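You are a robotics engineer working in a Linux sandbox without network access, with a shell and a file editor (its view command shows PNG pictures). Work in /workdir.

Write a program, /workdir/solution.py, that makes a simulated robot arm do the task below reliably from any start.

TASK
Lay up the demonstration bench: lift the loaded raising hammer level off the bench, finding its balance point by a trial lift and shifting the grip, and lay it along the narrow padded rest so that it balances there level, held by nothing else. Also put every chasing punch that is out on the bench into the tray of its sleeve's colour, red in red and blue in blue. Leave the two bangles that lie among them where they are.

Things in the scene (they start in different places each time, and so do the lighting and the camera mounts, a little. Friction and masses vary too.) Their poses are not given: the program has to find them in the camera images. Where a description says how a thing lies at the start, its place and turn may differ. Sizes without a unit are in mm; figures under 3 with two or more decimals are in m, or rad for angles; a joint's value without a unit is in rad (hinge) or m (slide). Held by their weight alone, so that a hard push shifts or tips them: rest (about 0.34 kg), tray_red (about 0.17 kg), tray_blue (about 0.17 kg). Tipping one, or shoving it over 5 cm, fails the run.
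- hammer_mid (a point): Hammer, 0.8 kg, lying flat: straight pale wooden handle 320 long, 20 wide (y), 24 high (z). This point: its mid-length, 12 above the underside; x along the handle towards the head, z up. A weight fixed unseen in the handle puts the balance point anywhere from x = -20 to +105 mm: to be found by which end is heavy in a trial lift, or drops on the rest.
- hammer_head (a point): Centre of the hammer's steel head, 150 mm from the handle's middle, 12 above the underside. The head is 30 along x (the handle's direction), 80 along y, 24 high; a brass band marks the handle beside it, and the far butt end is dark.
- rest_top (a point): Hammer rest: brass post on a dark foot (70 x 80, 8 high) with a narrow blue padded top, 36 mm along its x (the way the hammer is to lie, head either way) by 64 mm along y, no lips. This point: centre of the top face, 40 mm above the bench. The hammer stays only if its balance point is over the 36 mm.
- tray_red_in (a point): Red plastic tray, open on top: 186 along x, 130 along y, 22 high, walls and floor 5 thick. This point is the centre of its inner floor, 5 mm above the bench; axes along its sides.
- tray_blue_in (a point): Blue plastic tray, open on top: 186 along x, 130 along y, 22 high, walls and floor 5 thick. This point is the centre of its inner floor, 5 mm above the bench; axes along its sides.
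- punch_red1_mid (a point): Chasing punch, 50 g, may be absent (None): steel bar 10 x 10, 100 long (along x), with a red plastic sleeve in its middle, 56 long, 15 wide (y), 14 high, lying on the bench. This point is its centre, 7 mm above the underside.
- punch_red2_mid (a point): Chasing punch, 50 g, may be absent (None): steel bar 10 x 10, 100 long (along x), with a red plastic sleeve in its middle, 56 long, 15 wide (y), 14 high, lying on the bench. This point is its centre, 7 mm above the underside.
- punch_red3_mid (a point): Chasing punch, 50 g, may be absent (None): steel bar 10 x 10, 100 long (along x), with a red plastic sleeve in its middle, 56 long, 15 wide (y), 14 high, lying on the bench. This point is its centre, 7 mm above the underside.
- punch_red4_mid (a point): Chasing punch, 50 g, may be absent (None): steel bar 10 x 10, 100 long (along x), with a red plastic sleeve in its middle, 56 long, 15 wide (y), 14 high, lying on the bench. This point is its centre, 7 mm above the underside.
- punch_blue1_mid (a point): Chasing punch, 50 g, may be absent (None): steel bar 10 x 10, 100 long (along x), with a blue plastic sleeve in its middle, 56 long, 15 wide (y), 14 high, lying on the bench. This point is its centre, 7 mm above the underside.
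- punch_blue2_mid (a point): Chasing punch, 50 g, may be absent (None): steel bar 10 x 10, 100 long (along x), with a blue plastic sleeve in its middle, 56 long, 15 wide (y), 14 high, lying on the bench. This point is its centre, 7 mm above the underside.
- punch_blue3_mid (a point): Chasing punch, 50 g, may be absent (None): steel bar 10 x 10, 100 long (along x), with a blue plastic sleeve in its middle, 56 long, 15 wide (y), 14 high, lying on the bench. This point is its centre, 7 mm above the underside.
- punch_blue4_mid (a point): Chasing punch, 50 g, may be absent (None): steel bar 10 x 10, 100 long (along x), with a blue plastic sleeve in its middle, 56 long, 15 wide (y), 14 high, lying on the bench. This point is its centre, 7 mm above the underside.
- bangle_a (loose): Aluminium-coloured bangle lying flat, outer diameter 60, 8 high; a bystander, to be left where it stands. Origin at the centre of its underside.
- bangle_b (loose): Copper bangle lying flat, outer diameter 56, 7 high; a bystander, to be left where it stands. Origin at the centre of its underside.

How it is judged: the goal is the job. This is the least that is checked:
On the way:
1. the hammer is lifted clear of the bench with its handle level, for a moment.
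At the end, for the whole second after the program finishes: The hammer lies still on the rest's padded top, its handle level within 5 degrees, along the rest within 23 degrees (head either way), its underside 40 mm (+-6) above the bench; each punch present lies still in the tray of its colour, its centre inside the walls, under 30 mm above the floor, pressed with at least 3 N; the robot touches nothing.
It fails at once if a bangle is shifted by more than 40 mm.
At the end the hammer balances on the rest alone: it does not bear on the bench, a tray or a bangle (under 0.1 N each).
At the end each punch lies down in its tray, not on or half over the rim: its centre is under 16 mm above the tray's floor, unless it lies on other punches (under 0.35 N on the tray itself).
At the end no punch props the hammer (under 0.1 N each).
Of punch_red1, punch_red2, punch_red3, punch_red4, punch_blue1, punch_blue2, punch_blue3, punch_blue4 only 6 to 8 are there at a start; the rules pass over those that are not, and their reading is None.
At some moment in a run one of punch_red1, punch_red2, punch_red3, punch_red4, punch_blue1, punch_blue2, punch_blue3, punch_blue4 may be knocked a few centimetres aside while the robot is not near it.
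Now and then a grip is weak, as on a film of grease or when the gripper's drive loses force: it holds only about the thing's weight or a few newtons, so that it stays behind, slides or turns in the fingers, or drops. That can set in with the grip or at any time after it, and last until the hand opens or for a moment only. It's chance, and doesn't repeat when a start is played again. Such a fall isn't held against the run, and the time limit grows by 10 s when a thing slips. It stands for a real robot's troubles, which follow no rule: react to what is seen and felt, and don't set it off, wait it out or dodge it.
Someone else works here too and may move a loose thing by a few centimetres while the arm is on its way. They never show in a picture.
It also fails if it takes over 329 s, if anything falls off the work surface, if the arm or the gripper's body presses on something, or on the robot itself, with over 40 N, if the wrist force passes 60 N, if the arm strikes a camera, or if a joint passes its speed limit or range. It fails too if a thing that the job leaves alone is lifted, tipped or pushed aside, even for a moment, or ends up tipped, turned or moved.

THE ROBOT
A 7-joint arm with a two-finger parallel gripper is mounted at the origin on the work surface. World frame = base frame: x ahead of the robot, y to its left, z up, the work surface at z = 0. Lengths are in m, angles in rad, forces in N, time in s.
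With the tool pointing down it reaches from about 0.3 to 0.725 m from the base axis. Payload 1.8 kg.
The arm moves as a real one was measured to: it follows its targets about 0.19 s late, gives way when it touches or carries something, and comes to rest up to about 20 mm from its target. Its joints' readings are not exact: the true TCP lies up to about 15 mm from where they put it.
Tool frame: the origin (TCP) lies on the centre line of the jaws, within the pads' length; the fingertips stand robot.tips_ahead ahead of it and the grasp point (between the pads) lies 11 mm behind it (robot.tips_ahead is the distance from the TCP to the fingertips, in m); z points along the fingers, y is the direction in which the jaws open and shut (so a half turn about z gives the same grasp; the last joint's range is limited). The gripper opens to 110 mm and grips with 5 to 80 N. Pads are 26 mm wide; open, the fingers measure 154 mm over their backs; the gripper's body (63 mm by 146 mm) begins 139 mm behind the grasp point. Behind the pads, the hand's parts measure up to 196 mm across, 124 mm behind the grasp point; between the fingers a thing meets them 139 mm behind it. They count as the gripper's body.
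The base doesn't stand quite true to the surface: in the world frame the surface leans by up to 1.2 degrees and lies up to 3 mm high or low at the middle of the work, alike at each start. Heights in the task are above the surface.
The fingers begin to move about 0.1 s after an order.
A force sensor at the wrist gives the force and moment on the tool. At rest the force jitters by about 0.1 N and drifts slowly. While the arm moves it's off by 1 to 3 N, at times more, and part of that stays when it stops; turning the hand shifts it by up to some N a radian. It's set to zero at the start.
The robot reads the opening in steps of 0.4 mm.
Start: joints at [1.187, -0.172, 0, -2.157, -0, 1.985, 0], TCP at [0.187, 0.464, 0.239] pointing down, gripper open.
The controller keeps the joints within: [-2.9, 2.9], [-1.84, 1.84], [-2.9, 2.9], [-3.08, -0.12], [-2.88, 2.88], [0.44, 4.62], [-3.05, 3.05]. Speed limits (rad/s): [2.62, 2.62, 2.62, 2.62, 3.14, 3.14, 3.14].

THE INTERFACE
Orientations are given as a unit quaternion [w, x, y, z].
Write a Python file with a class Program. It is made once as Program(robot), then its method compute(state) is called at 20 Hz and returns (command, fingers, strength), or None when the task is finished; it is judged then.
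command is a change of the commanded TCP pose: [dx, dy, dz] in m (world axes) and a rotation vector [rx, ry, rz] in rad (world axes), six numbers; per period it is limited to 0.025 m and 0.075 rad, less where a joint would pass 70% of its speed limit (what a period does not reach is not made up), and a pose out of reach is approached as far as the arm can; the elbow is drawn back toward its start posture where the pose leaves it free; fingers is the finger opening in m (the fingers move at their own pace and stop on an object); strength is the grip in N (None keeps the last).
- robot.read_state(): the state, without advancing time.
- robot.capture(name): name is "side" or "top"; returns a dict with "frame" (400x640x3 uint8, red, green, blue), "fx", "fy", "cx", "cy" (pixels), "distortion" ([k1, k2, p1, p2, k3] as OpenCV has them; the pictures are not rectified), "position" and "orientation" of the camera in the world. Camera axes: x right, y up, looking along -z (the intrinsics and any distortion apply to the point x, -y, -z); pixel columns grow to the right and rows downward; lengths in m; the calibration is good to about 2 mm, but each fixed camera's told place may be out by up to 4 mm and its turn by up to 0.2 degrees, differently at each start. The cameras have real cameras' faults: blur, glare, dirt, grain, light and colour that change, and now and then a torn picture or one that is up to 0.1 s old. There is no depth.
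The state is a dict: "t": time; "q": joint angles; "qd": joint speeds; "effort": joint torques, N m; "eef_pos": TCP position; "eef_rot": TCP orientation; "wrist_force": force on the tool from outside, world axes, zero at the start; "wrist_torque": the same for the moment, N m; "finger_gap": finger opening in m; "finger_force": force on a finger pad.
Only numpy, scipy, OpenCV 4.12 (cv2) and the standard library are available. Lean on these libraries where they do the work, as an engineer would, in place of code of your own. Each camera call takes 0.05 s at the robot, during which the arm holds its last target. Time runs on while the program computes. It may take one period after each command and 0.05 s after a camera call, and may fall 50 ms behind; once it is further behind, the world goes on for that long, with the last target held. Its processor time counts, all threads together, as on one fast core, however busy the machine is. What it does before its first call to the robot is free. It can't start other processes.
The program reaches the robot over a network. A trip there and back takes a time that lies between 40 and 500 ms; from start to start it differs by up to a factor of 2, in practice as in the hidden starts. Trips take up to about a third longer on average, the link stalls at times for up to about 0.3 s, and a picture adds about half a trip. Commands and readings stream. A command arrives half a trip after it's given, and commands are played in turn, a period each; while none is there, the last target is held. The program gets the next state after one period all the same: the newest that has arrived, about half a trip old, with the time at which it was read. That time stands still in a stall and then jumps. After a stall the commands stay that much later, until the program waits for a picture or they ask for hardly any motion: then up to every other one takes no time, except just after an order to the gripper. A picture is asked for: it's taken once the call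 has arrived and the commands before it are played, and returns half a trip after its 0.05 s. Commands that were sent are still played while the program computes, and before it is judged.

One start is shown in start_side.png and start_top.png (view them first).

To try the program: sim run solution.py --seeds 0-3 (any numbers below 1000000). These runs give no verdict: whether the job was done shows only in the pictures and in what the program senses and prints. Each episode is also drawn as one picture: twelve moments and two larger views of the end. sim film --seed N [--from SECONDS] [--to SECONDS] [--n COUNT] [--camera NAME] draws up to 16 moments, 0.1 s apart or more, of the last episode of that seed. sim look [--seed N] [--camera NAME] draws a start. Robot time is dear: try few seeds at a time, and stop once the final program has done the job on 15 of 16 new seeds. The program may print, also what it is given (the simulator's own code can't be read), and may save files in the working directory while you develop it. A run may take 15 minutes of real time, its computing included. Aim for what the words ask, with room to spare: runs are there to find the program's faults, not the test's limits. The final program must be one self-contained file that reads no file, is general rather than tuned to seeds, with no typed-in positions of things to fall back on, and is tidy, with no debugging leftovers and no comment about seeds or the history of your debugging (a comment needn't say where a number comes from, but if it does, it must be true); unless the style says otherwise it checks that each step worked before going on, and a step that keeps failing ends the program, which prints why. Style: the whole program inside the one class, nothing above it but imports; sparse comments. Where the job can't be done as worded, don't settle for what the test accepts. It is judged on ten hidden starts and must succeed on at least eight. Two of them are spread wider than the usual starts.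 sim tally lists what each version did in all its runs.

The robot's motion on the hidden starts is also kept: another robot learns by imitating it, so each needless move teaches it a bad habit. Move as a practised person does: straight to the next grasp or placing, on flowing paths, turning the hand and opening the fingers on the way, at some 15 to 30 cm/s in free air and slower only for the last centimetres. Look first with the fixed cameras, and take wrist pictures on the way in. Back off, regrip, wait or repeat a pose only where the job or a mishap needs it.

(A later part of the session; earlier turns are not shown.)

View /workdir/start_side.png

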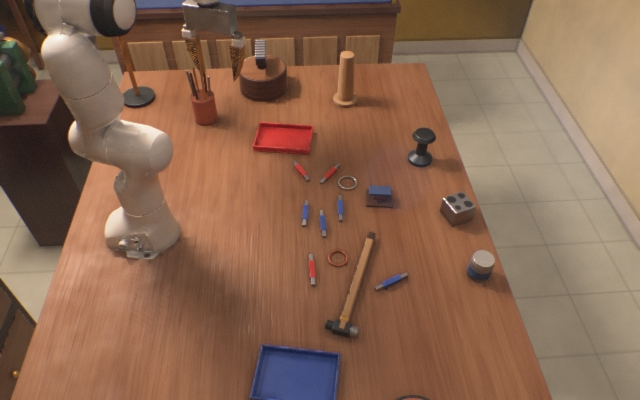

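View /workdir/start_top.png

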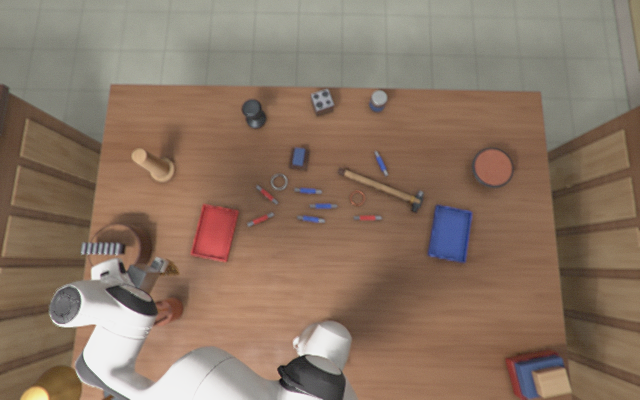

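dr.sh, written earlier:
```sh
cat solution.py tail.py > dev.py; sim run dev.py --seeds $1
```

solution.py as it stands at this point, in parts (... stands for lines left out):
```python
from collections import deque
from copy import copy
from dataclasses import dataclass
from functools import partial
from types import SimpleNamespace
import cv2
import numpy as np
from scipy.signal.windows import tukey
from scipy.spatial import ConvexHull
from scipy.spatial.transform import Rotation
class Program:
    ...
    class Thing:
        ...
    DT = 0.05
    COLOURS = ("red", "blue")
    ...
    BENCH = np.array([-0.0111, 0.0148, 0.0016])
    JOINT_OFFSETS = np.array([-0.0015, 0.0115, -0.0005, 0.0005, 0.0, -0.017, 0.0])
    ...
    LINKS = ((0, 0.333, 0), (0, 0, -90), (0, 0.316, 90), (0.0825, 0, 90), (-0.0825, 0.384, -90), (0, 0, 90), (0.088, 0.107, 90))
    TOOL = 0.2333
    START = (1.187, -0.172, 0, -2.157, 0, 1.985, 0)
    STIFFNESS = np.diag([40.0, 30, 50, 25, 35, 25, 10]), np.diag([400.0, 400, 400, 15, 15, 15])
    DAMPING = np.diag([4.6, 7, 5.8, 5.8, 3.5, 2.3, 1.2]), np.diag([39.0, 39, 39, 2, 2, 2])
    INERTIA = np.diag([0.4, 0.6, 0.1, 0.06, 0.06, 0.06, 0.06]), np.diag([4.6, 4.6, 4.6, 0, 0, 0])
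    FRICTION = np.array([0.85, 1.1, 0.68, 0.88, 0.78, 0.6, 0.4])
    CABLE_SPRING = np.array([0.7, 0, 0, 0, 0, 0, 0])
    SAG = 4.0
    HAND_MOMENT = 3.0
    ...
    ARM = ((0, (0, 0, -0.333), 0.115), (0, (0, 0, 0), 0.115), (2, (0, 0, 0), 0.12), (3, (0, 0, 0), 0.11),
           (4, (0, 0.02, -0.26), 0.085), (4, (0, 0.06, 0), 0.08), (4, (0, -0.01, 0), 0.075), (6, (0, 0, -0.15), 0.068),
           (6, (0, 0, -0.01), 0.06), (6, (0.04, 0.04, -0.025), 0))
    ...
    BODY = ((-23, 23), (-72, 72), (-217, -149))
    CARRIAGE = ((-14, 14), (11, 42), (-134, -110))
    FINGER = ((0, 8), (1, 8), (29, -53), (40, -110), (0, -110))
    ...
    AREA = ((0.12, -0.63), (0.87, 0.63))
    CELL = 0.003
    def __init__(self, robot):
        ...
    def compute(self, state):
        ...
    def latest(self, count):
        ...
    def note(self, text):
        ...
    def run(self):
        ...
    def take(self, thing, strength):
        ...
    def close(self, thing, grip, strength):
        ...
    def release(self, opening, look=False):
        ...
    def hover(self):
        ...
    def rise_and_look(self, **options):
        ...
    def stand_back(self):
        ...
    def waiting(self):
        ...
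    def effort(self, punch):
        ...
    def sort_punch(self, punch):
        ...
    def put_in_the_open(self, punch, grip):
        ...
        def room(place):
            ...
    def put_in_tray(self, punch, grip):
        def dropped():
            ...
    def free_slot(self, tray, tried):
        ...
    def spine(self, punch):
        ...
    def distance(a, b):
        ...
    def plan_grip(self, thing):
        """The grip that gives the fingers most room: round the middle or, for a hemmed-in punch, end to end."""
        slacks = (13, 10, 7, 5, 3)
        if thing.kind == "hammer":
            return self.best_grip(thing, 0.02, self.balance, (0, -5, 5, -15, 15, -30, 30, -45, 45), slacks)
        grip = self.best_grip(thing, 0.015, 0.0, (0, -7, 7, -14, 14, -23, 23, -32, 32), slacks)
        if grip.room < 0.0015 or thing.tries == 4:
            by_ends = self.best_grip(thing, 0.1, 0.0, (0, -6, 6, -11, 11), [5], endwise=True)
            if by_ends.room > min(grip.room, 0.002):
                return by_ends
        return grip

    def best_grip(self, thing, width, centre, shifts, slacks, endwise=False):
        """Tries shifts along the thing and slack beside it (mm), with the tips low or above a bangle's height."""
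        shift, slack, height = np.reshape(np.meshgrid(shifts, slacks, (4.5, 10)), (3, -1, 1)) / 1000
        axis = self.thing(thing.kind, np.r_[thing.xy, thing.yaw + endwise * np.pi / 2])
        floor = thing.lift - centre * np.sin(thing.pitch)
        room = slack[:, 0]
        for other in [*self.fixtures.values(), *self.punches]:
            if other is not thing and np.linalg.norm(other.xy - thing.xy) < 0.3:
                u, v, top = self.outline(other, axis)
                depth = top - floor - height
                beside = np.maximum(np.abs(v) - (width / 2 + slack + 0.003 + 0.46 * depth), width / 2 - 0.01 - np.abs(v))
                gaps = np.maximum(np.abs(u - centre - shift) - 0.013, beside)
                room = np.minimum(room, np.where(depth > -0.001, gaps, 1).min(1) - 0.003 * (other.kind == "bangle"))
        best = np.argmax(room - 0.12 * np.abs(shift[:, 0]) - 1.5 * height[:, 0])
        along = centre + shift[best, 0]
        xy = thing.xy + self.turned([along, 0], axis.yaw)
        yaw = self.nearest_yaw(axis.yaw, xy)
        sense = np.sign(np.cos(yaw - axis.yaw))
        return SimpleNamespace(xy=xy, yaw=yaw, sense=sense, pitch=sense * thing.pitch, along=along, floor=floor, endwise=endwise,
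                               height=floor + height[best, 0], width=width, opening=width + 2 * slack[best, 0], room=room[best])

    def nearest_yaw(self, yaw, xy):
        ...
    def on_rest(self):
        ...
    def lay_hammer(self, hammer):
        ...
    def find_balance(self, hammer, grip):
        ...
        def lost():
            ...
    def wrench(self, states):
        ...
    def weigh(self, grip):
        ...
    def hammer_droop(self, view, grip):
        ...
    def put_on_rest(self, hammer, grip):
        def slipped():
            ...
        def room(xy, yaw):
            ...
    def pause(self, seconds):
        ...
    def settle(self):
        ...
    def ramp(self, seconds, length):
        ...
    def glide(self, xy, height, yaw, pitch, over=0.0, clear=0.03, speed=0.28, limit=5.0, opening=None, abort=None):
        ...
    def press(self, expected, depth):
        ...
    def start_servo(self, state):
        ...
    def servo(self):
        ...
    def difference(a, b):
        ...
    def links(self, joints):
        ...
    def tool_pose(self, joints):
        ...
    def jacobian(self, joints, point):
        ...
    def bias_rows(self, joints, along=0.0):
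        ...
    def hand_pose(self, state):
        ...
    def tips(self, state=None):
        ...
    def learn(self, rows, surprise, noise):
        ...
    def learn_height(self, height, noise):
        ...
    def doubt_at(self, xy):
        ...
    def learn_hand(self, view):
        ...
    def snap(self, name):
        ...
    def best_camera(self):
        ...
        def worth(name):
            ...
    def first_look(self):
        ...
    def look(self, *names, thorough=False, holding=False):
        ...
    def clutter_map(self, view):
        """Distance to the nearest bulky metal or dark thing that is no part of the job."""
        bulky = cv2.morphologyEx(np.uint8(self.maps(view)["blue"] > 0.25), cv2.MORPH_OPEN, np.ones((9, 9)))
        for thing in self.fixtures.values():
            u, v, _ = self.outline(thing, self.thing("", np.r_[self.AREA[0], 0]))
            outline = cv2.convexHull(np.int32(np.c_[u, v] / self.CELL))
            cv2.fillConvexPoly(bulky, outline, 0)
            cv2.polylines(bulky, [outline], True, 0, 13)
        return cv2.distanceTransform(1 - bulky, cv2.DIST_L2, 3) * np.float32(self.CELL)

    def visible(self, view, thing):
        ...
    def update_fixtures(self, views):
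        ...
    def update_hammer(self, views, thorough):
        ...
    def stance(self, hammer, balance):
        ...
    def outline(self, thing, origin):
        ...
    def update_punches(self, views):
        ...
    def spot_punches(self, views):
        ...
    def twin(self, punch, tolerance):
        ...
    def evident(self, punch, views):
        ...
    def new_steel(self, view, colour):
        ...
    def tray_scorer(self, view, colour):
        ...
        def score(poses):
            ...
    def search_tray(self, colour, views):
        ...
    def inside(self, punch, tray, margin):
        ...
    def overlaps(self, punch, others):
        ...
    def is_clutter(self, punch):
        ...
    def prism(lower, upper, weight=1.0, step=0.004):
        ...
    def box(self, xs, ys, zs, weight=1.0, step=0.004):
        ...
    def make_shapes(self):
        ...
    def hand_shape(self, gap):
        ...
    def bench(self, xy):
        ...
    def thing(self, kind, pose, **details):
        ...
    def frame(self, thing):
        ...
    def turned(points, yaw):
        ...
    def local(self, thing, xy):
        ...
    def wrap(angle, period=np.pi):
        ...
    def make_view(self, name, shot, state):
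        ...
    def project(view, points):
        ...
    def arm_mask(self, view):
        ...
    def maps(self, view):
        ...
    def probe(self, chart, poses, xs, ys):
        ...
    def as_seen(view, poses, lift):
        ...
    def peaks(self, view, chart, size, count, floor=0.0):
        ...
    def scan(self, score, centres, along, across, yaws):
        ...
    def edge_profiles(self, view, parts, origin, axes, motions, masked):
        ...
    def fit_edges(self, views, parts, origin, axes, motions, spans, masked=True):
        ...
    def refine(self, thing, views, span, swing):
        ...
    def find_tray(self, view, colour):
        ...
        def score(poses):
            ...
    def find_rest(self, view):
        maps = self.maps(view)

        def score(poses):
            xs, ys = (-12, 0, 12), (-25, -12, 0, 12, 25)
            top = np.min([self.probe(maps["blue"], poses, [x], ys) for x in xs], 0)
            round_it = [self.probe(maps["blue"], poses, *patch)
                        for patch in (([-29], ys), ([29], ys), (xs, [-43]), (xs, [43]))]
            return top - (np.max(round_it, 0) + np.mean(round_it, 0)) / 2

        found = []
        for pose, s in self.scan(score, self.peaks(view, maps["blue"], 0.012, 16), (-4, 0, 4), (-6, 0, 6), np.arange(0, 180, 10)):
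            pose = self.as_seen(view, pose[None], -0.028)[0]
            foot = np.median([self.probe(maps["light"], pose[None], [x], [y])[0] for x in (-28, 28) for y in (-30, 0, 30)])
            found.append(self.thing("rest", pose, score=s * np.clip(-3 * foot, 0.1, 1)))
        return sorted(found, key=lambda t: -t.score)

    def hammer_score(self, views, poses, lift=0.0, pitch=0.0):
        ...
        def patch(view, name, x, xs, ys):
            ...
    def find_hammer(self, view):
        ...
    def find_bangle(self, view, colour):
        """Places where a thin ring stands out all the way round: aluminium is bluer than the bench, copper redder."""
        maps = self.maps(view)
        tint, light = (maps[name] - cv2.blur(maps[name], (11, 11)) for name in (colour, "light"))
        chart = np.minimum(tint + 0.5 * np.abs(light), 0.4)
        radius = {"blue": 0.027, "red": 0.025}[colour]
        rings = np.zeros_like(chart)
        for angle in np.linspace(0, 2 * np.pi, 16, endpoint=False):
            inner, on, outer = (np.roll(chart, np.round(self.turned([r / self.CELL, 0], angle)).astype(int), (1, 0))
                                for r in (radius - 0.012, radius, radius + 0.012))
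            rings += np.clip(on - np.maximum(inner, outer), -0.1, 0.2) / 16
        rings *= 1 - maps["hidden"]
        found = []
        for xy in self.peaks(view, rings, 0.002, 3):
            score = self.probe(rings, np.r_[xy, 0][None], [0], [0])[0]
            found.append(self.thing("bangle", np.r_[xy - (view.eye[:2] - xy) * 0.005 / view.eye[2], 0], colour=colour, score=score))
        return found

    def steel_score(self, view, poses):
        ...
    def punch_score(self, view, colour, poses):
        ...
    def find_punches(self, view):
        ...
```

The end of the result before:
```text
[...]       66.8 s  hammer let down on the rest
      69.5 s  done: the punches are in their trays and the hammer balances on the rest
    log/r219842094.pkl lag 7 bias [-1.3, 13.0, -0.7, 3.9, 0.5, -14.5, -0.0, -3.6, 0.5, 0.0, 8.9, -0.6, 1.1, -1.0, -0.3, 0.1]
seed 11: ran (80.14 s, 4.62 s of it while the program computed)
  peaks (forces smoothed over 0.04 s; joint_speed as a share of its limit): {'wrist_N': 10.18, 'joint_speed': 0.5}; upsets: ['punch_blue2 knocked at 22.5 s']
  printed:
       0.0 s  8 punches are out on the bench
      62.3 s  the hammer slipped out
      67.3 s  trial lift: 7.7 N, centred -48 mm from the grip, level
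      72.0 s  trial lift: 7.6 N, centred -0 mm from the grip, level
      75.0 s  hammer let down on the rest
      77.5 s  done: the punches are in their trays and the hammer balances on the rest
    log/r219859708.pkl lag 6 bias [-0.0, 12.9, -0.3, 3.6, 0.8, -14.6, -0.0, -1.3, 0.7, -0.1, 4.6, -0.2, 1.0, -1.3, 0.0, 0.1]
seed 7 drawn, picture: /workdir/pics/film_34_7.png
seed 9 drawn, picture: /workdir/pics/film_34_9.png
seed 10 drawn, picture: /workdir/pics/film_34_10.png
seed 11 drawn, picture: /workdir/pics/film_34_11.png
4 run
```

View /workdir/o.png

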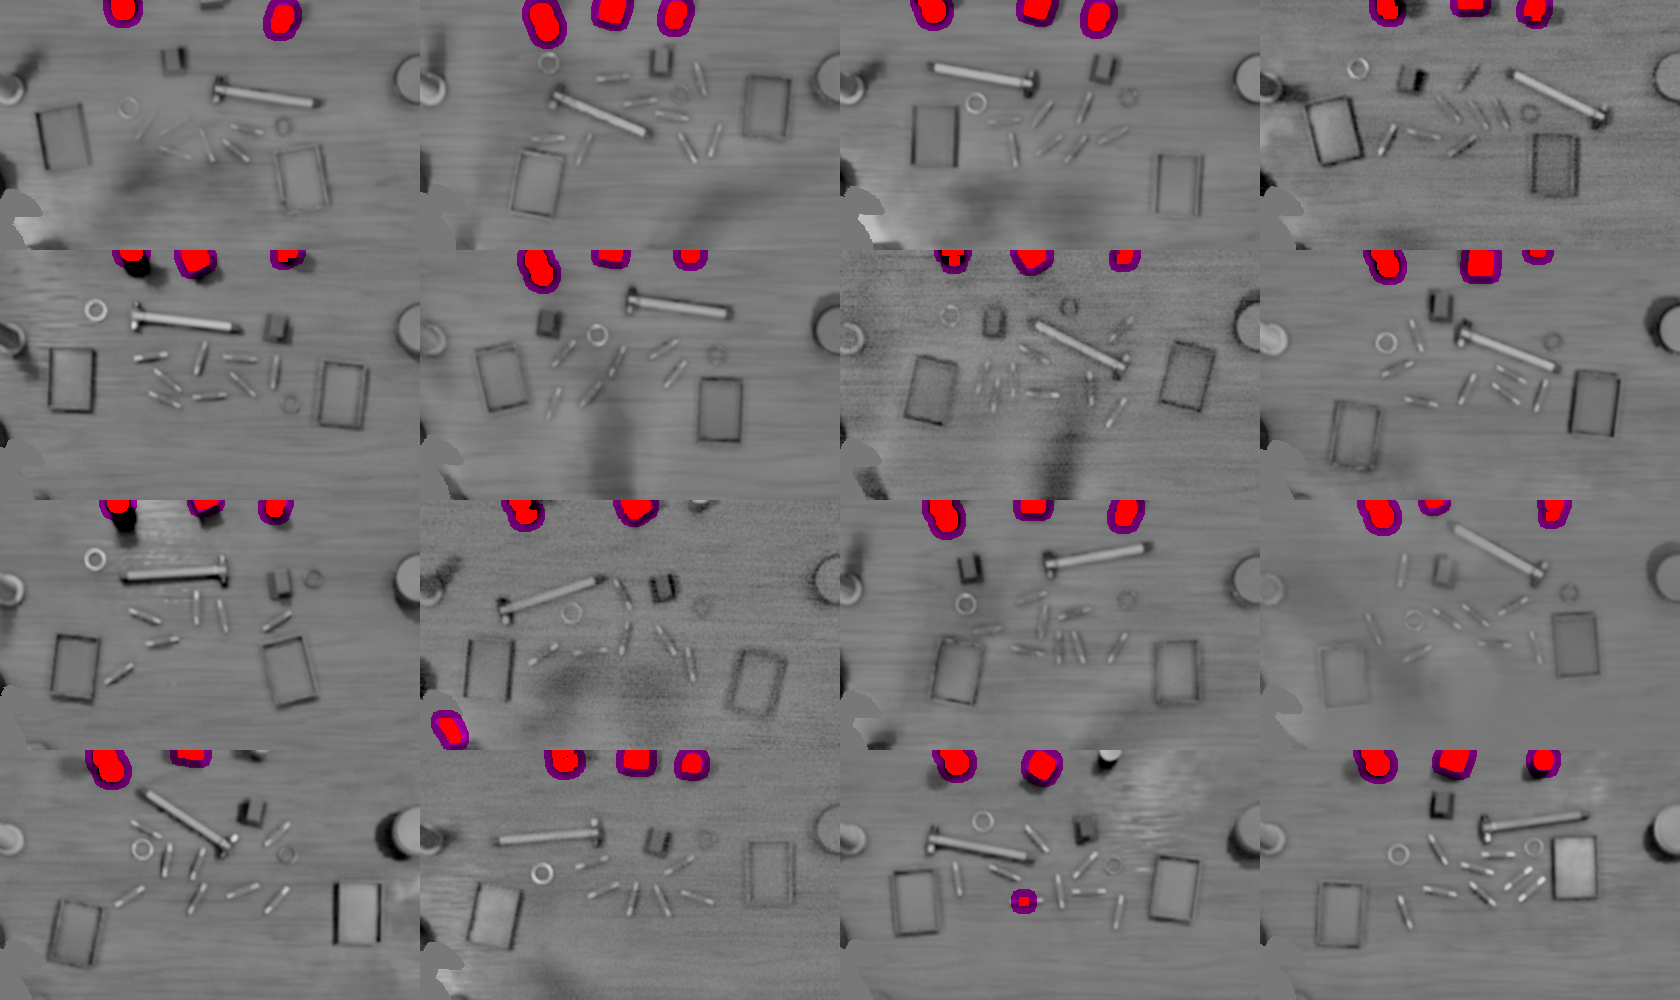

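```bash
cd /workdir; python3 - <<'E'
exec(open('ed.py').read())
rep('''        bulky = cv2.morphologyEx(np.uint8(self.maps(view)["blue"] > 0.25), cv2.MORPH_OPEN, np.ones((9, 9)))
        for thing in self.fixtures.values():''','''        maps = self.maps(view)
        bulky = cv2.morphologyEx(np.uint8((maps["blue"] > 0.25) | (maps["light"] < -0.7)), cv2.MORPH_OPEN, np.ones((9, 9)))
        for thing in [*self.fixtures.values(), *self.punches]:''')
rep("room - 0.12 * np.abs(shift[:, 0]) - 1.5 * height[:, 0]","room - (0.5 if thing.kind == \"hammer\" else 0.12) * np.abs(shift[:, 0]) - 1.2 * height[:, 0]")
rep("(0, -5, 5, -15, 15, -30, 30, -45, 45)","(0, -5, 5, -15, 15, -25, 25)")
save()
E
cat > injA.py <<'E'

_B2=Program
class Program(_B2):
    nrest=0;nput=0;drop=None
    def put_on_rest(s,h,g):
        s.nrest+=1
        if s.nrest==1: g.offset+=0.035*(1 if s.balance>.04 else -1)
        if s.nrest==2: g.offset-=0.035*(1 if s.balance>.04 else -1)
        yield from super().put_on_rest(h,g)
    def put_in_tray(s,p,g):
        s.nput+=1
        if s.nput in(1,2):
            t=s.fixtures[p.colour];s.punches.remove(p)
            if s.nput==1: yield from s.glide(t.xy+s.turned([0,.045*np.sign(-t.xy[1]*np.cos(t.yaw))],t.yaw),.035,s.nearest_yaw(t.yaw+1.3,t.xy),0,over=.075,clear=.04)
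            else:
                xy=t.xy+s.turned([0,.078*np.sign(-t.xy[1]*np.cos(t.yaw))],t.yaw)
                yield from s.glide(xy,.03,s.nearest_yaw(t.yaw,t.xy),0,over=.075,clear=.04)
            yield from s.pause(.3);yield from s.release(.03);s.note('INJECT drop');return False
        return (yield from super().put_in_tray(p,g))
E
cat > injB.py <<'E'

_B2=Program
class Program(_B2):
    nrest=0;nclose=0;dropat=None;forced=False;nput=0
    def close(s,t,g,st):
        if t.kind=='hammer':
            s.nclose+=1
            if s.nclose==1: st=14;s.note('INJECT feeble')
        return (yield from super().close(t,g,st))
    def put_on_rest(s,h,g):
        s.nrest+=1
        if s.nrest==1: s.dropat=s.state['t']+1.2
        yield from super().put_on_rest(h,g)
    def put_in_tray(s,p,g):
        s.nput+=1
        if s.nput==2: s.dropat=s.state['t']+1.1
        return (yield from super().put_in_tray(p,g))
    def servo(s):
        c=super().servo()
        if s.dropat:
            if s.state['t']>s.dropat+.25: s.opening=0;s.dropat=None;s.note('INJECT drop')
            elif s.state['t']>s.dropat: s.opening=.03
        return c
E
for k in A B; do cat solution.py tail.py inj$k.py > dev$k.py; done; (sim run devA.py --seeds 12-13 > oA 2>&1; sim run devB.py --seeds 14-15 > oB 2>&1); cat oA oB | grep -v "laid in"
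```

```text
seed 12: ran (158.16 s, 12.81 s of it while the program computed)
  peaks (forces smoothed over 0.04 s; joint_speed as a share of its limit): {'wrist_N': 10.32, 'joint_speed': 0.51}; upsets: ['punch_red3 knocked at 14.7 s']
  printed:
       0.0 s  8 punches are out on the bench
       9.4 s  INJECT drop
      16.6 s  INJECT drop
      17.7 s  a red punch has moved by 70 mm
      25.9 s  a stray blue punch lies on the rim of its tray
      33.2 s  a stray blue punch lies on the rim of its tray
      36.6 s  a stray blue punch lies on the rim of its tray
      40.1 s  a stray blue punch lies on the rim of its tray
      43.4 s  a stray blue punch lies on the rim of its tray
      47.0 s  a stray blue punch lies on the rim of its tray
      50.4 s  a stray blue punch lies on the rim of its tray
      54.3 s  a stray blue punch lies on the rim of its tray
      58.0 s  a stray blue punch lies on the rim of its tray
      64.4 s  a stray blue punch lies on the rim of its tray
      75.2 s  no hold on the punch: the fingers closed to 0 mm
      79.1 s  no hold on the punch: the fingers closed to 0 mm
      83.2 s  no hold on the punch: the fingers closed to 0 mm
      87.4 s  no hold on the punch: the fingers closed to 0 mm
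      91.7 s  no hold on the punch: the fingers closed to 0 mm
      96.6 s  a blue punch has moved by 24 mm
     104.7 s  trial lift: 7.5 N, centred +27 mm from the grip, level
     109.3 s  trial lift: 7.6 N, centred -1 mm from the grip, level
     111.8 s  hammer let down on the rest
     121.4 s  trial lift: 7.5 N, centred +10 mm from the grip, level
     123.7 s  hammer let down on the rest
     129.4 s  a stray blue punch lies on the rim of its tray
     138.6 s  a stray blue punch lies on the rim of its tray
     139.7 s  a stray blue punch lies on the rim of its tray
     140.8 s  a stray blue punch lies on the rim of its tray
     141.5 s  a stray blue punch lies on the rim of its tray
     142.2 s  a stray blue punch lies on the rim of its tray
     142.9 s  a stray blue punch lies on the rim of its tray
     143.7 s  a stray blue punch lies on the rim of its tray
     144.3 s  a stray blue punch lies on the rim of its tray
     145.1 s  a stray blue punch lies on the rim of its tray
     145.8 s  a stray blue punch lies on the rim of its tray
     146.5 s  a stray blue punch lies on the rim of its tray
     147.6 s  a stray blue punch lies on the rim of its tray
     148.7 s  a stray blue punch lies on the rim of its tray
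     149.4 s  a stray blue punch lies on the rim of its tray
     150.1 s  a stray blue punch lies on the rim of its tray
     151.3 s  a stray blue punch lies on the rim of its tray
     152.4 s  a stray blue punch lies on the rim of its tray
     153.6 s  a stray blue punch lies on the rim of its tray
     154.7 s  a stray blue punch lies on the rim of its tray
     155.4 s  a stray blue punch lies on the rim of its tray
     156.1 s  a stray blue punch lies on the rim of its tray
    Stopped: things keep going astray
    log/r220090428.pkl lag 6 bias [2.8, 12.6, -3.1, 2.8, 8.8, -17.4, -0.0, -6.2, -0.1, -0.6, 2.9, -0.0, 0.6, -0.3, 0.3, -0.8]
seed 13: ran (177.11 s, 12.06 s of it while the program computed)
  peaks (forces smoothed over 0.04 s; joint_speed as a share of its limit): {'wrist_N': 12.82, 'joint_speed': 0.55}; upsets: ['hammer was moved 32 mm at 2.7 s', 'punch_red1 knocked at 46.8 s']
  printed:
       0.0 s  6 punches are out on the bench
       9.2 s  INJECT drop
      10.3 s  a stray blue punch lies on the rim of its tray
      17.4 s  INJECT drop
      18.4 s  a stray blue punch lies on the rim of its tray
      28.3 s  a red punch has moved by 5 mm
      32.7 s  a red punch has moved by 4 mm
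      64.4 s  no hold on the punch: the fingers closed to 17 mm
      69.4 s  no hold on the punch: the fingers closed to 18 mm
      76.2 s  no hold on the punch: the fingers closed to 0 mm
      77.5 s  the tray has moved by 25 mm
      83.5 s  a hemmed-in blue punch was moved into the open
      99.0 s  trial lift: 8.1 N, centred +10 mm from the grip, level
     103.5 s  trial lift: 8.3 N, centred -2 mm from the grip, level
     106.5 s  hammer let down on the rest
     115.5 s  trial lift: 8.4 N, centred +14 mm from the grip, level
     117.5 s  hammer let down on the rest
     126.6 s  trial lift: 8.1 N, centred -37 mm from the grip, level
     128.7 s  hammer let down on the rest
     137.8 s  trial lift: 8.2 N, centred -1 mm from the grip, level
     139.5 s  hammer let down on the rest
     148.7 s  trial lift: 8.3 N, centred +2 mm from the grip, level
     150.3 s  hammer let down on the rest
     159.6 s  trial lift: 8.1 N, centred -4 mm from the grip, level
     161.0 s  hammer let down on the rest
     170.2 s  trial lift: 8.1 N, centred +0 mm from the grip, level
     171.6 s  hammer let down on the rest
    Stopped: the hammer could not be balanced on the rest
    log/r220100172.pkl lag 7 bias [0.2, 15.6, -2.9, 2.4, 3.0, -12.4, -0.0, -4.3, -0.3, -0.5, 4.8, -0.6, 1.0, 0.6, -0.2, -0.1]
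seed 12 drawn, picture: /workdir/pics/film_36_12.png
seed 13 drawn, picture: /workdir/pics/film_36_13.png
2 run
seed 14: ran (105.41 s, 5.97 s of it while the program computed)
  peaks (forces smoothed over 0.04 s; joint_speed as a share of its limit): {'wrist_N': 9.98, 'joint_speed': 0.56}; upsets: ['punch_blue3 knocked at 47.7 s']
  printed:
       0.0 s  8 punches are out on the bench
      14.4 s  INJECT drop
      15.1 s  the red punch slipped out
      35.0 s  the blue punch slipped out
      49.4 s  a blue punch has moved by 43 mm
      77.9 s  INJECT feeble
      80.0 s  trial lift: 7.9 N, centred -25 mm from the grip, level
      85.0 s  trial lift: 7.9 N, centred +4 mm from the grip, level
      86.5 s  INJECT drop
      87.1 s  the hammer slipped or missed the rest
      96.8 s  trial lift: 7.8 N, centred -3 mm from the grip, level
     100.0 s  hammer let down on the rest
     102.5 s  done: the punches are in their trays and the hammer balances on the rest
    log/r220223282.pkl lag 8 bias [-0.7, 12.9, -1.7, 1.1, 2.3, -16.6, -0.0, -2.7, -0.1, -0.1, -1.0, 0.2, -0.0, 0.3, 0.2, -0.6]
seed 15: ran (107.94 s, 6.43 s of it while the program computed)
  peaks (forces smoothed over 0.04 s; joint_speed as a share of its limit): {'wrist_N': 11.15, 'joint_speed': 0.58}; upsets: ['punch_blue2 knocked at 34.7 s']
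  printed:
       0.0 s  8 punches are out on the bench
       7.2 s  the red punch slipped out
      12.4 s  INJECT drop
      13.2 s  the blue punch slipped out
      36.8 s  a blue punch has moved by 63 mm
      80.8 s  INJECT feeble
      82.9 s  trial lift: 8.0 N, centred +26 mm from the grip, level
      87.6 s  trial lift: 7.7 N, centred -1 mm from the grip, level
      89.1 s  INJECT drop
      89.2 s  hammer let down on the rest
      99.3 s  trial lift: 7.7 N, centred +4 mm from the grip, level
     102.2 s  hammer let down on the rest
     105.0 s  done: the punches are in their trays and the hammer balances on the rest
    log/r220221527.pkl lag 7 bias [-1.3, 12.4, -2.3, 0.4, 0.6, -16.8, 0.0, -2.4, 0.2, 0.1, 1.9, 0.1, 0.0, 0.3, 0.2, -0.3]
seed 14 drawn, picture: /workdir/pics/film_38_14.png
seed 15 drawn, picture: /workdir/pics/film_38_15.png
2 run
```

```bash
cd /workdir; wc -l solution.py; sed -n 1,520p solution.py
```

```bash
cd /workdir; sed -n 521,1100p solution.py
```

```bash
cd /workdir; cat tail.py injA.py injB.py v1.py dr.sh ed.py; ls pics | tail -20; sim tally
```

```text
1216 solution.py
from collections import deque
from copy import copy
from dataclasses import dataclass
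from functools import partial
from types import SimpleNamespace

import cv2
import numpy as np
from scipy.signal.windows import tukey
from scipy.spatial import ConvexHull
from scipy.spatial.transform import Rotation


class Program:
    """Sorts the punches into their trays, then weighs the hammer in the hand and balances it on the rest.

    Places are as the side camera sees them; heights are those of the fingertips above the bench.
    The job is a generator that yields once per control period.
    """

    @dataclass(eq=False)
    class Thing:
        """Something on the bench; lift and pitch say how it lies if not flat, home that a punch is in its tray."""
        kind: str
        xy: np.ndarray
        yaw: float
        colour: str = None
        lift: float = 0.0
        pitch: float = 0.0
        score: float = 0.0
        fit: float = 0.0
        sightings: int = 0
        seen: int = 0
        tries: int = 0
        home: bool = False

    DT = 0.05
    COLOURS = ("red", "blue")

    # Calibration of the cell: bench plane (z at the origin, slopes in x and y) and joint reading offsets.
    BENCH = np.array([-0.0111, 0.0148, 0.0016])
    JOINT_OFFSETS = np.array([-0.0015, 0.0115, -0.0005, 0.0005, 0.0, -0.017, 0.0])

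    # The arm: link table (a, d, alpha), start joints, and a model of how it gives way.
    LINKS = ((0, 0.333, 0), (0, 0, -90), (0, 0.316, 90), (0.0825, 0, 90), (-0.0825, 0.384, -90), (0, 0, 90), (0.088, 0.107, 90))
    TOOL = 0.2333
    START = (1.187, -0.172, 0, -2.157, 0, 1.985, 0)
    STIFFNESS = np.diag([40.0, 30, 50, 25, 35, 25, 10]), np.diag([400.0, 400, 400, 15, 15, 15])
    DAMPING = np.diag([4.6, 7, 5.8, 5.8, 3.5, 2.3, 1.2]), np.diag([39.0, 39, 39, 2, 2, 2])
    INERTIA = np.diag([0.4, 0.6, 0.1, 0.06, 0.06, 0.06, 0.06]), np.diag([4.6, 4.6, 4.6, 0, 0, 0])
    FRICTION = np.array([0.85, 1.1, 0.68, 0.88, 0.78, 0.6, 0.4])
    CABLE_SPRING = np.array([0.7, 0, 0, 0, 0, 0, 0])
    SAG = 4.0
    HAND_MOMENT = 3.0

    # A chain of spheres that covers the arm: link, point on it, radius up to the next point.
    ARM = ((0, (0, 0, -0.333), 0.115), (0, (0, 0, 0), 0.115), (2, (0, 0, 0), 0.12), (3, (0, 0, 0), 0.11),
           (4, (0, 0.02, -0.26), 0.085), (4, (0, 0.06, 0), 0.08), (4, (0, -0.01, 0), 0.075), (6, (0, 0, -0.15), 0.068),
           (6, (0, 0, -0.01), 0.06), (6, (0.04, 0.04, -0.025), 0))

    # The hand's outline in the tool frame, in mm, measured sideways from each pad.
    BODY = ((-23, 23), (-72, 72), (-217, -149))
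    CARRIAGE = ((-14, 14), (11, 42), (-134, -110))
    FINGER = ((0, 8), (1, 8), (29, -53), (40, -110), (0, -110))

    # The part of the bench that is mapped.
    AREA = ((0.12, -0.63), (0.87, 0.63))
    CELL = 0.003

    def __init__(self, robot):
        cv2.setNumThreads(1)
        self.shapes = self.make_shapes()
        self.lean = Rotation.from_rotvec([self.BENCH[2], -self.BENCH[1], 0])
        self.bias = np.r_[self.JOINT_OFFSETS, np.zeros(9)]
        self.doubt = np.diag(np.r_[[0.004] * 7, 0.005, 0.001, 0.001, 0.005, 0.001, 0.001, 0.002, 0.0008, 0.0008] ** 2)
        self.camera_shift = {"side": np.zeros(3), "top": np.zeros(3)}
        self.cameras, self.looks = {}, 0
        self.fixtures, self.punches, self.lost = {}, [], []
        self.balance, self.heft = 0.042, 7.8
        self.robot = robot
        self.job = self.run()
        self.state = None
        self.recent = deque(maxlen=60)

    def compute(self, state):
        if self.state is None:
            self.start_servo(state)
        self.state = state
        self.recent.append(state)
        try:
            next(self.job)
        except StopIteration:
            return None
        except RuntimeError as reason:
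            print(f"Stopped: {reason}")
            return None
        return self.servo(), self.opening, self.strength

    def latest(self, count):
        return list(self.recent)[-count:]

    def note(self, text):
        print(f"{self.state['t']:6.1f} s  {text}")

    # ---------------------------------------------------------------- the job

    def run(self):
        self.first_look()
        hammer, searches = self.fixtures["hammer"], 0
        for _ in range(40):
            waiting = self.waiting()
            if waiting:
                yield from self.sort_punch(min(waiting, key=self.effort))
            elif self.lost and searches < 1 + 2 * self.on_rest():
                searches += 1
                yield from self.stand_back()
            elif not self.on_rest():
                if hammer.tries >= 7:
                    raise RuntimeError("the hammer could not be balanced on the rest")
                yield from self.lay_hammer(hammer)
            elif self.lost:
                raise RuntimeError(f"a {self.lost[0]} punch cannot be found")
            elif not all(p.home for p in self.punches):
                raise RuntimeError("a punch could not be picked up")
            else:
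                self.note("done: the punches are in their trays and the hammer balances on the rest")
                return
        raise RuntimeError("things keep going astray")

    def take(self, thing, strength):
        """Goes to a thing and grips it, stopping above it for a look only where that is needed. None if it fails."""
        thing.tries += 1
        grip = self.plan_grip(thing)
        move = {"over": self.hover(), "clear": self.hover() - 0.035}
        sure = (thing.kind == "punch" and thing.tries == 1 and thing.seen == self.looks and thing.sightings > 1
                and grip.room > 0.008 and self.doubt_at(grip.xy)[:2].max() < 0.003)
        for _ in range(0 if sure else 3):
            yield from self.glide(grip.xy, self.hover(), grip.yaw, grip.pitch, opening=grip.opening, **move)
            yield from self.pause(0.15)
            views = self.look(*(("side", "top") if thing.kind == "hammer" or thing.tries > 1 else ("side",)))
            if thing.kind == "hammer" and self.waiting():
                return None
            if thing.kind == "punch":
                if thing.home or thing not in self.punches:
                    return None
                self.refine(thing, views, 0.004, 0.06)
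            planned, grip = grip, self.plan_grip(thing)
            if np.linalg.norm(grip.xy - planned.xy) < 0.06 and abs(grip.yaw - planned.yaw) < 0.8:
                break
        feel = thing.kind == "punch" and grip.height - grip.floor < 0.006 and (thing.lift > 0 or self.doubt_at(grip.xy)[2] > 0.002)
        blocked = yield from self.glide(grip.xy, grip.height + 0.002 * feel, grip.yaw, grip.pitch, opening=grip.opening, **move)
        if not sure:
            self.tare = self.wrench([s for s in [views[-1].state, *self.recent] if s["t"] >= views[-1].state["t"]][:5])
        if feel and not blocked:
            blocked = yield from self.press(grip.floor, 0.02)
        if blocked:
            height = self.tips()[2]
            if height > 0.008 and not thing.lift:
                self.note(f"the fingers met something {1000 * height:.0f} mm above the bench")
                return None
            if not thing.lift:
                self.learn_height(0.0, 0.0007)
            self.aim[2] = self.tips()[2] + 0.0035
        yield from self.settle()
        return grip if (yield from self.close(thing, grip, strength)) else None

    def close(self, thing, grip, strength):
        self.opening, self.strength, self.pinned = 0.0, strength, True
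        if thing.kind == "punch":
            yield
            self.look("side")
        for _ in range(40):
            yield
            gaps = [s["finger_gap"] for s in self.latest(3)]
            if gaps[-1] < grip.opening - 0.003 and (np.ptp(gaps) < 0.0005 or gaps[-1] < grip.width and self.state["finger_force"] > 0.7 * strength):
                break
        self.pinned = False
        if not -0.0075 < self.state["finger_gap"] - grip.width < 0.0015:
            self.note(f"no hold on the {thing.kind}: the fingers closed to {1000 * self.state['finger_gap']:.0f} mm")
            yield from self.release(grip.opening)
            return False
        tips = self.tips()
        grip.along, grip.height = self.local(thing, tips[:2])[0], tips[2] - grip.floor
        return True

    def release(self, opening, look=False):
        """Lets the support take the weight and opens the fingers; a picture can be taken while they move."""
        self.load, self.pinned = 0.0, True
        yield from self.pause(0.2 * (self.lift > 0))
        self.opening, self.aim[2] = opening, max(self.aim[2], self.tips()[2] - 0.001)
        yield from self.pause(0.05 if look else 0.2)
        if look:
            self.look(self.best_camera())
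        self.pinned = False

    def hover(self):
        """A height that clears everything on the bench."""
        hammer = self.fixtures["hammer"]
        return 0.075 + hammer.lift + 0.16 * abs(hammer.pitch)

    def rise_and_look(self, **options):
        yield from self.glide(self.aim[:2], max(self.aim[2], self.hover()), self.yaw, 0.0)
        yield from self.pause(0.15)
        self.look("side", "top", **options)

    def stand_back(self):
        """Takes the arm out of both cameras' sight, to where it started, and looks at everything."""
        yield from self.glide(self.start[:2], self.start[2], self.start_yaw, 0.0, over=self.start[2], clear=0.15)
        yield from self.pause(0.2)
        self.look("side", "top", thorough=True)

    # ---------------------------------------------------------------- punches

    def waiting(self):
        return [p for p in self.punches if not p.home and p.tries < 5]

    def effort(self, punch):
        """Near punches come first; hemmed-in, doubtful and troublesome ones come last."""
        return (np.linalg.norm(punch.xy - self.aim[:2]) + 60 * max(0, 0.006 - self.plan_grip(punch).room)
                + 0.3 * max(0, punch.tries - 1) + (punch.sightings < 2))

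    def sort_punch(self, punch):
        grip = yield from self.take(punch, 25)
        if grip and grip.endwise:
            yield from self.put_in_the_open(punch, grip)
        elif grip and not (yield from self.put_in_tray(punch, grip)):
            self.lost.append(punch.colour)
            yield from self.rise_and_look()

    def put_in_the_open(self, punch, grip):
        """Sets a punch that is held by its ends down nearby, where the fingers can get round its sleeve."""
        def room(place):
            gaps = [np.maximum(np.abs(u) - 0.065, np.abs(v) - 0.028).min()
                    for u, v, _ in (self.outline(other, place) for other in [*self.fixtures.values(), *self.punches])]
            in_tray = any(self.inside(place, self.fixtures[c], 0.0).any() for c in self.COLOURS)
            return min(*gaps, 0.015) - 0.05 * np.linalg.norm(place.xy - punch.xy) - in_tray - (abs(np.linalg.norm(place.xy) - 0.52) > 0.18)

        self.punches.remove(punch)
        steps = np.arange(-0.12, 0.121, 0.04)
        place = max((self.thing("punch", np.r_[punch.xy + (x, y), punch.yaw]) for x in steps for y in steps), key=room)
        yield from self.glide(self.aim[:2] + place.xy - punch.xy, grip.height, self.yaw, 0.0, over=self.hover(), clear=self.hover() - 0.04)
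        yield from self.pause(0.1)
        yield from self.release(grip.opening)
        self.note(f"a hemmed-in {punch.colour} punch was moved into the open")
        punch.xy, punch.lift = place.xy, 0.0
        self.punches.append(punch)

    def put_in_tray(self, punch, grip):
        def dropped():
            return self.state["finger_gap"] < 0.005

        self.punches.remove(punch)
        tray, floor = self.fixtures[punch.colour], 0.005 + grip.height
        tried = []
        for attempt in range(2):
            slot = self.free_slot(tray, tried)
            yaw = self.nearest_yaw(slot.yaw, slot.xy)
            xy = slot.xy + self.turned([grip.along * grip.sense, 0], yaw)
            touched = yield from self.glide(xy, floor + 0.004, yaw, 0.0, over=self.hover(), clear=self.hover() - 0.04, abort=dropped)
            if not touched and not dropped():
                touched = yield from self.press(floor, 0.022)
            if dropped():
                self.note(f"the {punch.colour} punch slipped out")
                self.opening = 0.026
                return False
            excess = self.tips()[2] - floor
            if excess < 0.01 or attempt:
                break
            self.note(f"the {punch.colour} punch met something {1000 * excess:.0f} mm above the tray's floor")
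            tried.append(slot)
            yield from self.rise_and_look(holding=True)
        seated = touched and abs(excess) < 0.01
        if seated:
            self.learn_height(floor, 0.003)
            slot.colour, slot.home, slot.lift = punch.colour, True, 0.005
            self.punches.append(slot)
            self.note(f"{punch.colour} punch laid in its tray")
        yield from self.release(0.026, look=seated and bool(self.waiting()))
        return seated

    def free_slot(self, tray, tried):
        """A place across the tray: the first free one of four, or else the one with most room."""
        others = [self.spine(p) for p in self.punches + tried]
        outward = np.sign(self.turned([1, 0], tray.yaw) @ tray.xy)
        slots = [self.thing("punch", np.r_[tray.xy + self.turned([outward * x / 1000, 0], tray.yaw), tray.yaw + np.pi / 2])
                 for x in (-54, -18, 18, 54, -63, 63, -45, -36, -27, -9, 0, 9, 27, 36, 45)]
        return max(slots, key=lambda s: min([0.028] + [self.distance(self.spine(s), other) for other in others]))

    def spine(self, punch):
        return punch.xy + self.turned(np.outer(np.linspace(-0.045, 0.045, 13), [1, 0]), punch.yaw)

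    @staticmethod
    def distance(a, b):
        return np.linalg.norm(a[:, None] - b, axis=2).min()

    def plan_grip(self, thing):
        """The grip that gives the fingers most room: round the middle or, for a hemmed-in punch, end to end."""
        slacks = (13, 10, 7, 5, 3)
        if thing.kind == "hammer":
            return self.best_grip(thing, 0.02, self.balance, (0, -5, 5, -15, 15, -25, 25), slacks)
        grip = self.best_grip(thing, 0.015, 0.0, (0, -7, 7, -14, 14, -23, 23, -32, 32), slacks)
        if grip.room < 0.0015 or thing.tries == 4:
            by_ends = self.best_grip(thing, 0.1, 0.0, (0, -6, 6, -11, 11), [5], endwise=True)
            if by_ends.room > min(grip.room, 0.002):
                return by_ends
        return grip

    def best_grip(self, thing, width, centre, shifts, slacks, endwise=False):
        """Tries shifts along the thing and slack beside it (mm), with the tips low or above a bangle's height."""
        shift, slack, height = np.reshape(np.meshgrid(shifts, slacks, (4.5, 10)), (3, -1, 1)) / 1000
        axis = self.thing(thing.kind, np.r_[thing.xy, thing.yaw + endwise * np.pi / 2])
        floor = thing.lift - centre * np.sin(thing.pitch)
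        room = slack[:, 0]
        for other in [*self.fixtures.values(), *self.punches]:
            if other is not thing and np.linalg.norm(other.xy - thing.xy) < 0.3:
                u, v, top = self.outline(other, axis)
                depth = top - floor - height
                beside = np.maximum(np.abs(v) - (width / 2 + slack + 0.003 + 0.46 * depth), width / 2 - 0.01 - np.abs(v))
                gaps = np.maximum(np.abs(u - centre - shift) - 0.013, beside)
                room = np.minimum(room, np.where(depth > -0.001, gaps, 1).min(1) - 0.003 * (other.kind == "bangle"))
        best = np.argmax(room - (0.5 if thing.kind == "hammer" else 0.12) * np.abs(shift[:, 0]) - 1.2 * height[:, 0])
        along = centre + shift[best, 0]
        xy = thing.xy + self.turned([along, 0], axis.yaw)
        yaw = self.nearest_yaw(axis.yaw, xy)
        sense = np.sign(np.cos(yaw - axis.yaw))
        return SimpleNamespace(xy=xy, yaw=yaw, sense=sense, pitch=sense * thing.pitch, along=along, floor=floor, endwise=endwise,
                               height=floor + height[best, 0], width=width, opening=width + 2 * slack[best, 0], room=room[best])

    def nearest_yaw(self, yaw, xy):
        """The half turn of a yaw that is nearest the hand's and within the last joint's range."""
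        azimuth = np.arctan2(xy[1], xy[0])
        options = azimuth + self.wrap(yaw - azimuth) + np.pi * np.array([-1, 0, 1])
        return min(options[np.abs(options - azimuth) < 2.5], key=lambda option: abs(option - self.yaw))

    # ---------------------------------------------------------------- hammer

    def on_rest(self):
        hammer, rest = self.fixtures["hammer"], self.fixtures["rest"]
        return bool(hammer.lift > 0.03 and abs(hammer.pitch) < 0.06 and abs(self.wrap(hammer.yaw - rest.yaw)) < 0.3)

    def lay_hammer(self, hammer):
        grip = yield from self.take(hammer, 80)
        if grip and (yield from self.find_balance(hammer, grip)):
            yield from self.put_on_rest(hammer, grip)
            xy = self.aim[:2] * 0.36 / np.linalg.norm(self.aim[:2])
            yield from self.glide(xy, 0.13, self.yaw, 0.0, clear=max(0.075, self.aim[2] + 0.03))
            yield from self.pause(0.15)
            self.look("side", "top", thorough=True)
        elif hammer.tries % 3 == 0:
            yield from self.stand_back()

    def find_balance(self, hammer, grip):
        """Lifts the hammer a little and shifts the grip until it hangs level from its balance point."""
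        def lost():
            return self.state["finger_gap"] < 0.008

        for trial in range(5):
            down = self.aim[2]
            self.load = self.heft
            yield from self.glide(self.aim[:2], down + 0.025, self.yaw, 0.0, speed=0.08)
            yield from self.pause(0.2)
            if not lost():
                droop = self.hammer_droop(self.look("side", holding=True)[0], grip)
                yield from self.pause(0.2)
            if lost():
                self.note("the hammer slipped out")
                self.opening, self.load = grip.opening, 0.0
                return False
            weight, offset = self.weigh(grip)
            firm = not droop and self.state["finger_force"] > 0.6 * self.strength
            level = firm and (weight > 0.87 * self.heft or abs(offset) > 0.025)
            self.note(f"trial lift: {weight:.1f} N, centred {1000 * offset:+.0f} mm from the grip, {'level' if level else 'not firmly held'}")
            if firm:
                self.heft = max(5.5, (self.heft + weight) / 2)
                self.balance = float(np.clip(grip.along + offset * min(1, weight / self.heft + 0.1), -0.03, 0.112))
            shifted = self.plan_grip(hammer)
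            if level and weight > 0.87 * self.heft and (abs(shifted.along - grip.along) < 0.009 or hammer.lift or trial > 2):
                grip.offset, grip.weight = offset, weight
                return True
            yield from self.glide(self.aim[:2], down - 0.002, self.yaw, grip.pitch, speed=0.06, limit=20)
            yield from self.release(shifted.opening)
            if not level or (yield from self.glide(shifted.xy, shifted.height, self.yaw, 0.0, over=0.014, clear=0.01)):
                return False
            yield from self.settle()
            vars(grip).update(vars(shifted))
            if not (yield from self.close(hammer, grip, 80)):
                return False
        return False

    def wrench(self, states):
        """Mean upward force and moment on the tool, less the moment of the hand's own weight."""
        return np.mean([np.r_[s["wrist_force"][2], s["wrist_torque"] - self.HAND_MOMENT
                              * np.cross(self.hand_pose(s)[1][:, 2], [0, 0, -1])] for s in states], 0)

    def weigh(self, grip):
        """The weight in the hand, and how far towards the hammer's head its centre lies from the fingers."""
        force, *moment = self.wrench(self.latest(5)) - self.tare
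        axes = self.hand_pose(self.state)[1]
        lever = np.array([moment[1], -moment[0]]) / max(-force, 1) - self.TOOL * axes[:2, 2]
        return -force, grip.sense * lever @ axes[:2, 0]

    def hammer_droop(self, view, grip):
        """By sight, how far the hammer has turned head down in the fingers; zero unless that is clear."""
        tips, yaw = self.tips(view.state), self.yaw + np.pi * (grip.sense < 0)
        scores = {}
        for droop in (0.0, -0.12, 0.12, -0.2, 0.2, -0.3, 0.3):
            lift = tips[2] - grip.height + grip.along * np.sin(droop)
            scores[droop] = self.scan(partial(self.hammer_score, [view], lift=lift, pitch=droop), [tips[:2] - self.turned([grip.along, 0], yaw)],
                                      np.arange(-6, 7, 3), (-3, 0, 3), np.degrees(yaw) + np.array([-1, 0, 1]))[0][1]
        return max(scores, key=lambda droop: scores[droop] + 0.04 * (droop == 0))

    def put_on_rest(self, hammer, grip):
        def slipped():
            return self.state["finger_gap"] < 0.008 or self.weigh(grip)[0] < 0.5 * grip.weight

        def room(xy, yaw):
            """Distance from the hammer to the nearest clutter, were the hand at this pose."""
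            ends = self.turned(grip.sense * (np.array([[-0.16, 0], [0.165, -0.04], [0.165, 0.04]]) - [grip.along, 0]), yaw)
            return self.probe(self.clutter, np.c_[xy + ends, np.zeros(3)], [0], [0]).min()

        rest, top = self.fixtures["rest"], 0.04 + grip.height
        yaws = self.nearest_yaw(rest.yaw, rest.xy) + np.array([0, -0.1, 0.1, -0.2, 0.2])
        yaw = max(yaws, key=lambda option: min(room(rest.xy, option), 0.03))
        xy = rest.xy - self.turned([grip.offset * grip.sense, 0], yaw)
        cramped = min(room(pose[:2], pose[2]) for pose in np.linspace(np.r_[self.aim[:2], self.yaw], np.r_[xy, yaw], 15)) < 0.025
        clear = 0.125 if cramped else top + 0.018
        resting = yield from self.glide(xy, top + 0.004, yaw, 0.0, over=clear + 0.017, clear=clear, speed=0.2, abort=slipped)
        if not resting and not slipped():
            resting = yield from self.press(top, 0.02)
        if resting:
            self.note("hammer let down on the rest")
        else:
            self.note("the hammer slipped or missed the rest")
            if self.state["finger_gap"] > 0.008:
                yield from self.glide(self.aim[:2], grip.height, self.yaw, 0.0, clear=top, speed=0.04, limit=7)
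        hammer.yaw = self.yaw + np.pi * (grip.sense < 0)
        hammer.xy = self.tips()[:2] - self.turned([grip.along, 0], hammer.yaw)
        yield from self.release(0.046)

    # ---------------------------------------------------------------- motion

    def pause(self, seconds):
        for _ in range(round(seconds / self.DT)):
            yield

    def settle(self):
        """Waits until the hand is where it is aimed."""
        yield from self.pause(0.15)
        for _ in range(20):
            if (np.abs(self.turned(self.tips()[:2] - self.aim[:2], -self.yaw)) < (0.007, 0.004)).all():
                break
            yield

    def ramp(self, seconds, length):
        """Progress from 0 to 1 per period: smooth start, the given time at full speed, smooth stop."""
        if length < 1e-4:
            return np.ones(1)
        blend = min(0.5, 0.15 + 1.5 * np.sqrt(length))
        count = int(np.ceil(max(seconds + blend, 2 * blend) / self.DT))
        speeds = tukey(count + 2, 2 * blend / (count * self.DT))[1:-1]
        return np.cumsum(speeds) / speeds.sum()

    def glide(self, xy, height, yaw, pitch, over=0.0, clear=0.03, speed=0.28, limit=5.0, opening=None, abort=None):
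        """One flowing move: up towards `over`, across while above `clear`, and down. True if it met something."""
        start, turn, nod = self.aim.copy(), yaw - self.yaw, pitch - self.pitch
        way = max(np.linalg.norm(xy - start[:2]), 0.2 * abs(turn))
        top = max(start[2], height, over)
        across = self.ramp(way / speed, way)
        if way < 0.002:
            across = np.linspace(0.25, 1, 4)
        up, down = (size * self.ramp(size / min(speed, 0.18), size) for size in (top - start[2], top - height))
        if start[2] > max(over, height) and way > 0.08 and height >= clear:
            down = (top - height) * across if len(across) > len(down) else down
        leave = np.searchsorted(start[2] + up, min(clear, top - 0.001)) if start[2] < clear else 0
        arrive = leave + np.searchsorted(across * way, way - 0.003)
        sink = max(arrive - np.searchsorted(down, top - max(clear, height)), len(up) // 2)
        yaw, pitch, base = self.yaw, self.pitch, None
        for step in range(max(len(up), leave + len(across), sink + len(down))):
            part, rise, fall = (np.interp(step - delay, np.arange(len(path)), path, left=0)
                                for delay, path in ((leave, across), (0, up), (sink, down)))
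            before, self.aim = self.aim, np.r_[start[:2] + part * (xy - start[:2]), start[2] + rise - fall]
            self.yaw, self.pitch = yaw + part * turn, pitch + part * nod
            if opening and self.aim[2] > min(clear, top - 0.001):
                self.opening = opening
            if fall > 0 and base is None:
                base = self.base_force = np.median([s["wrist_force"][2] for s in self.latest(8)])
            yield
            if base is not None and self.aim[2] < clear + 0.02 and self.state["wrist_force"][2] - base > limit:
                self.aim[2] = self.tips()[2] - 0.002
                return True
            if abort and abort():
                stride = self.aim[:2] - before[:2]
                for share in np.linspace(0.85, 0.15, 6):
                    self.aim[:2] += share * stride
                    yield
                return False
        return False

    def press(self, expected, depth):
        """Creeps down until the hand or what it holds bears on something with 4 N. True if it does."""
        while self.aim[2] > expected - depth:
            self.aim[2] -= self.DT * (0.03 if self.aim[2] > expected else 0.016)
            self.pinned = self.aim[2] < expected + 0.002
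            yield
            if min(s["wrist_force"][2] for s in self.latest(2)) - self.base_force > 4:
                self.pinned = False
                return True
        self.pinned = False
        return False

    def start_servo(self, state):
        self.joints = np.array(state["q"])
        self.sent = self.tool_pose(self.START)
        self.correction = self.bias_rows(self.joints) @ self.bias
        self.state = state
        self.start = self.tips()
        self.aim = self.start.copy()
        axes = self.hand_pose(state)[1]
        self.yaw = self.start_yaw = np.arctan2(axes[1, 0], axes[0, 0])
        self.pitch = self.load = self.lift = self.base_force = 0.0
```

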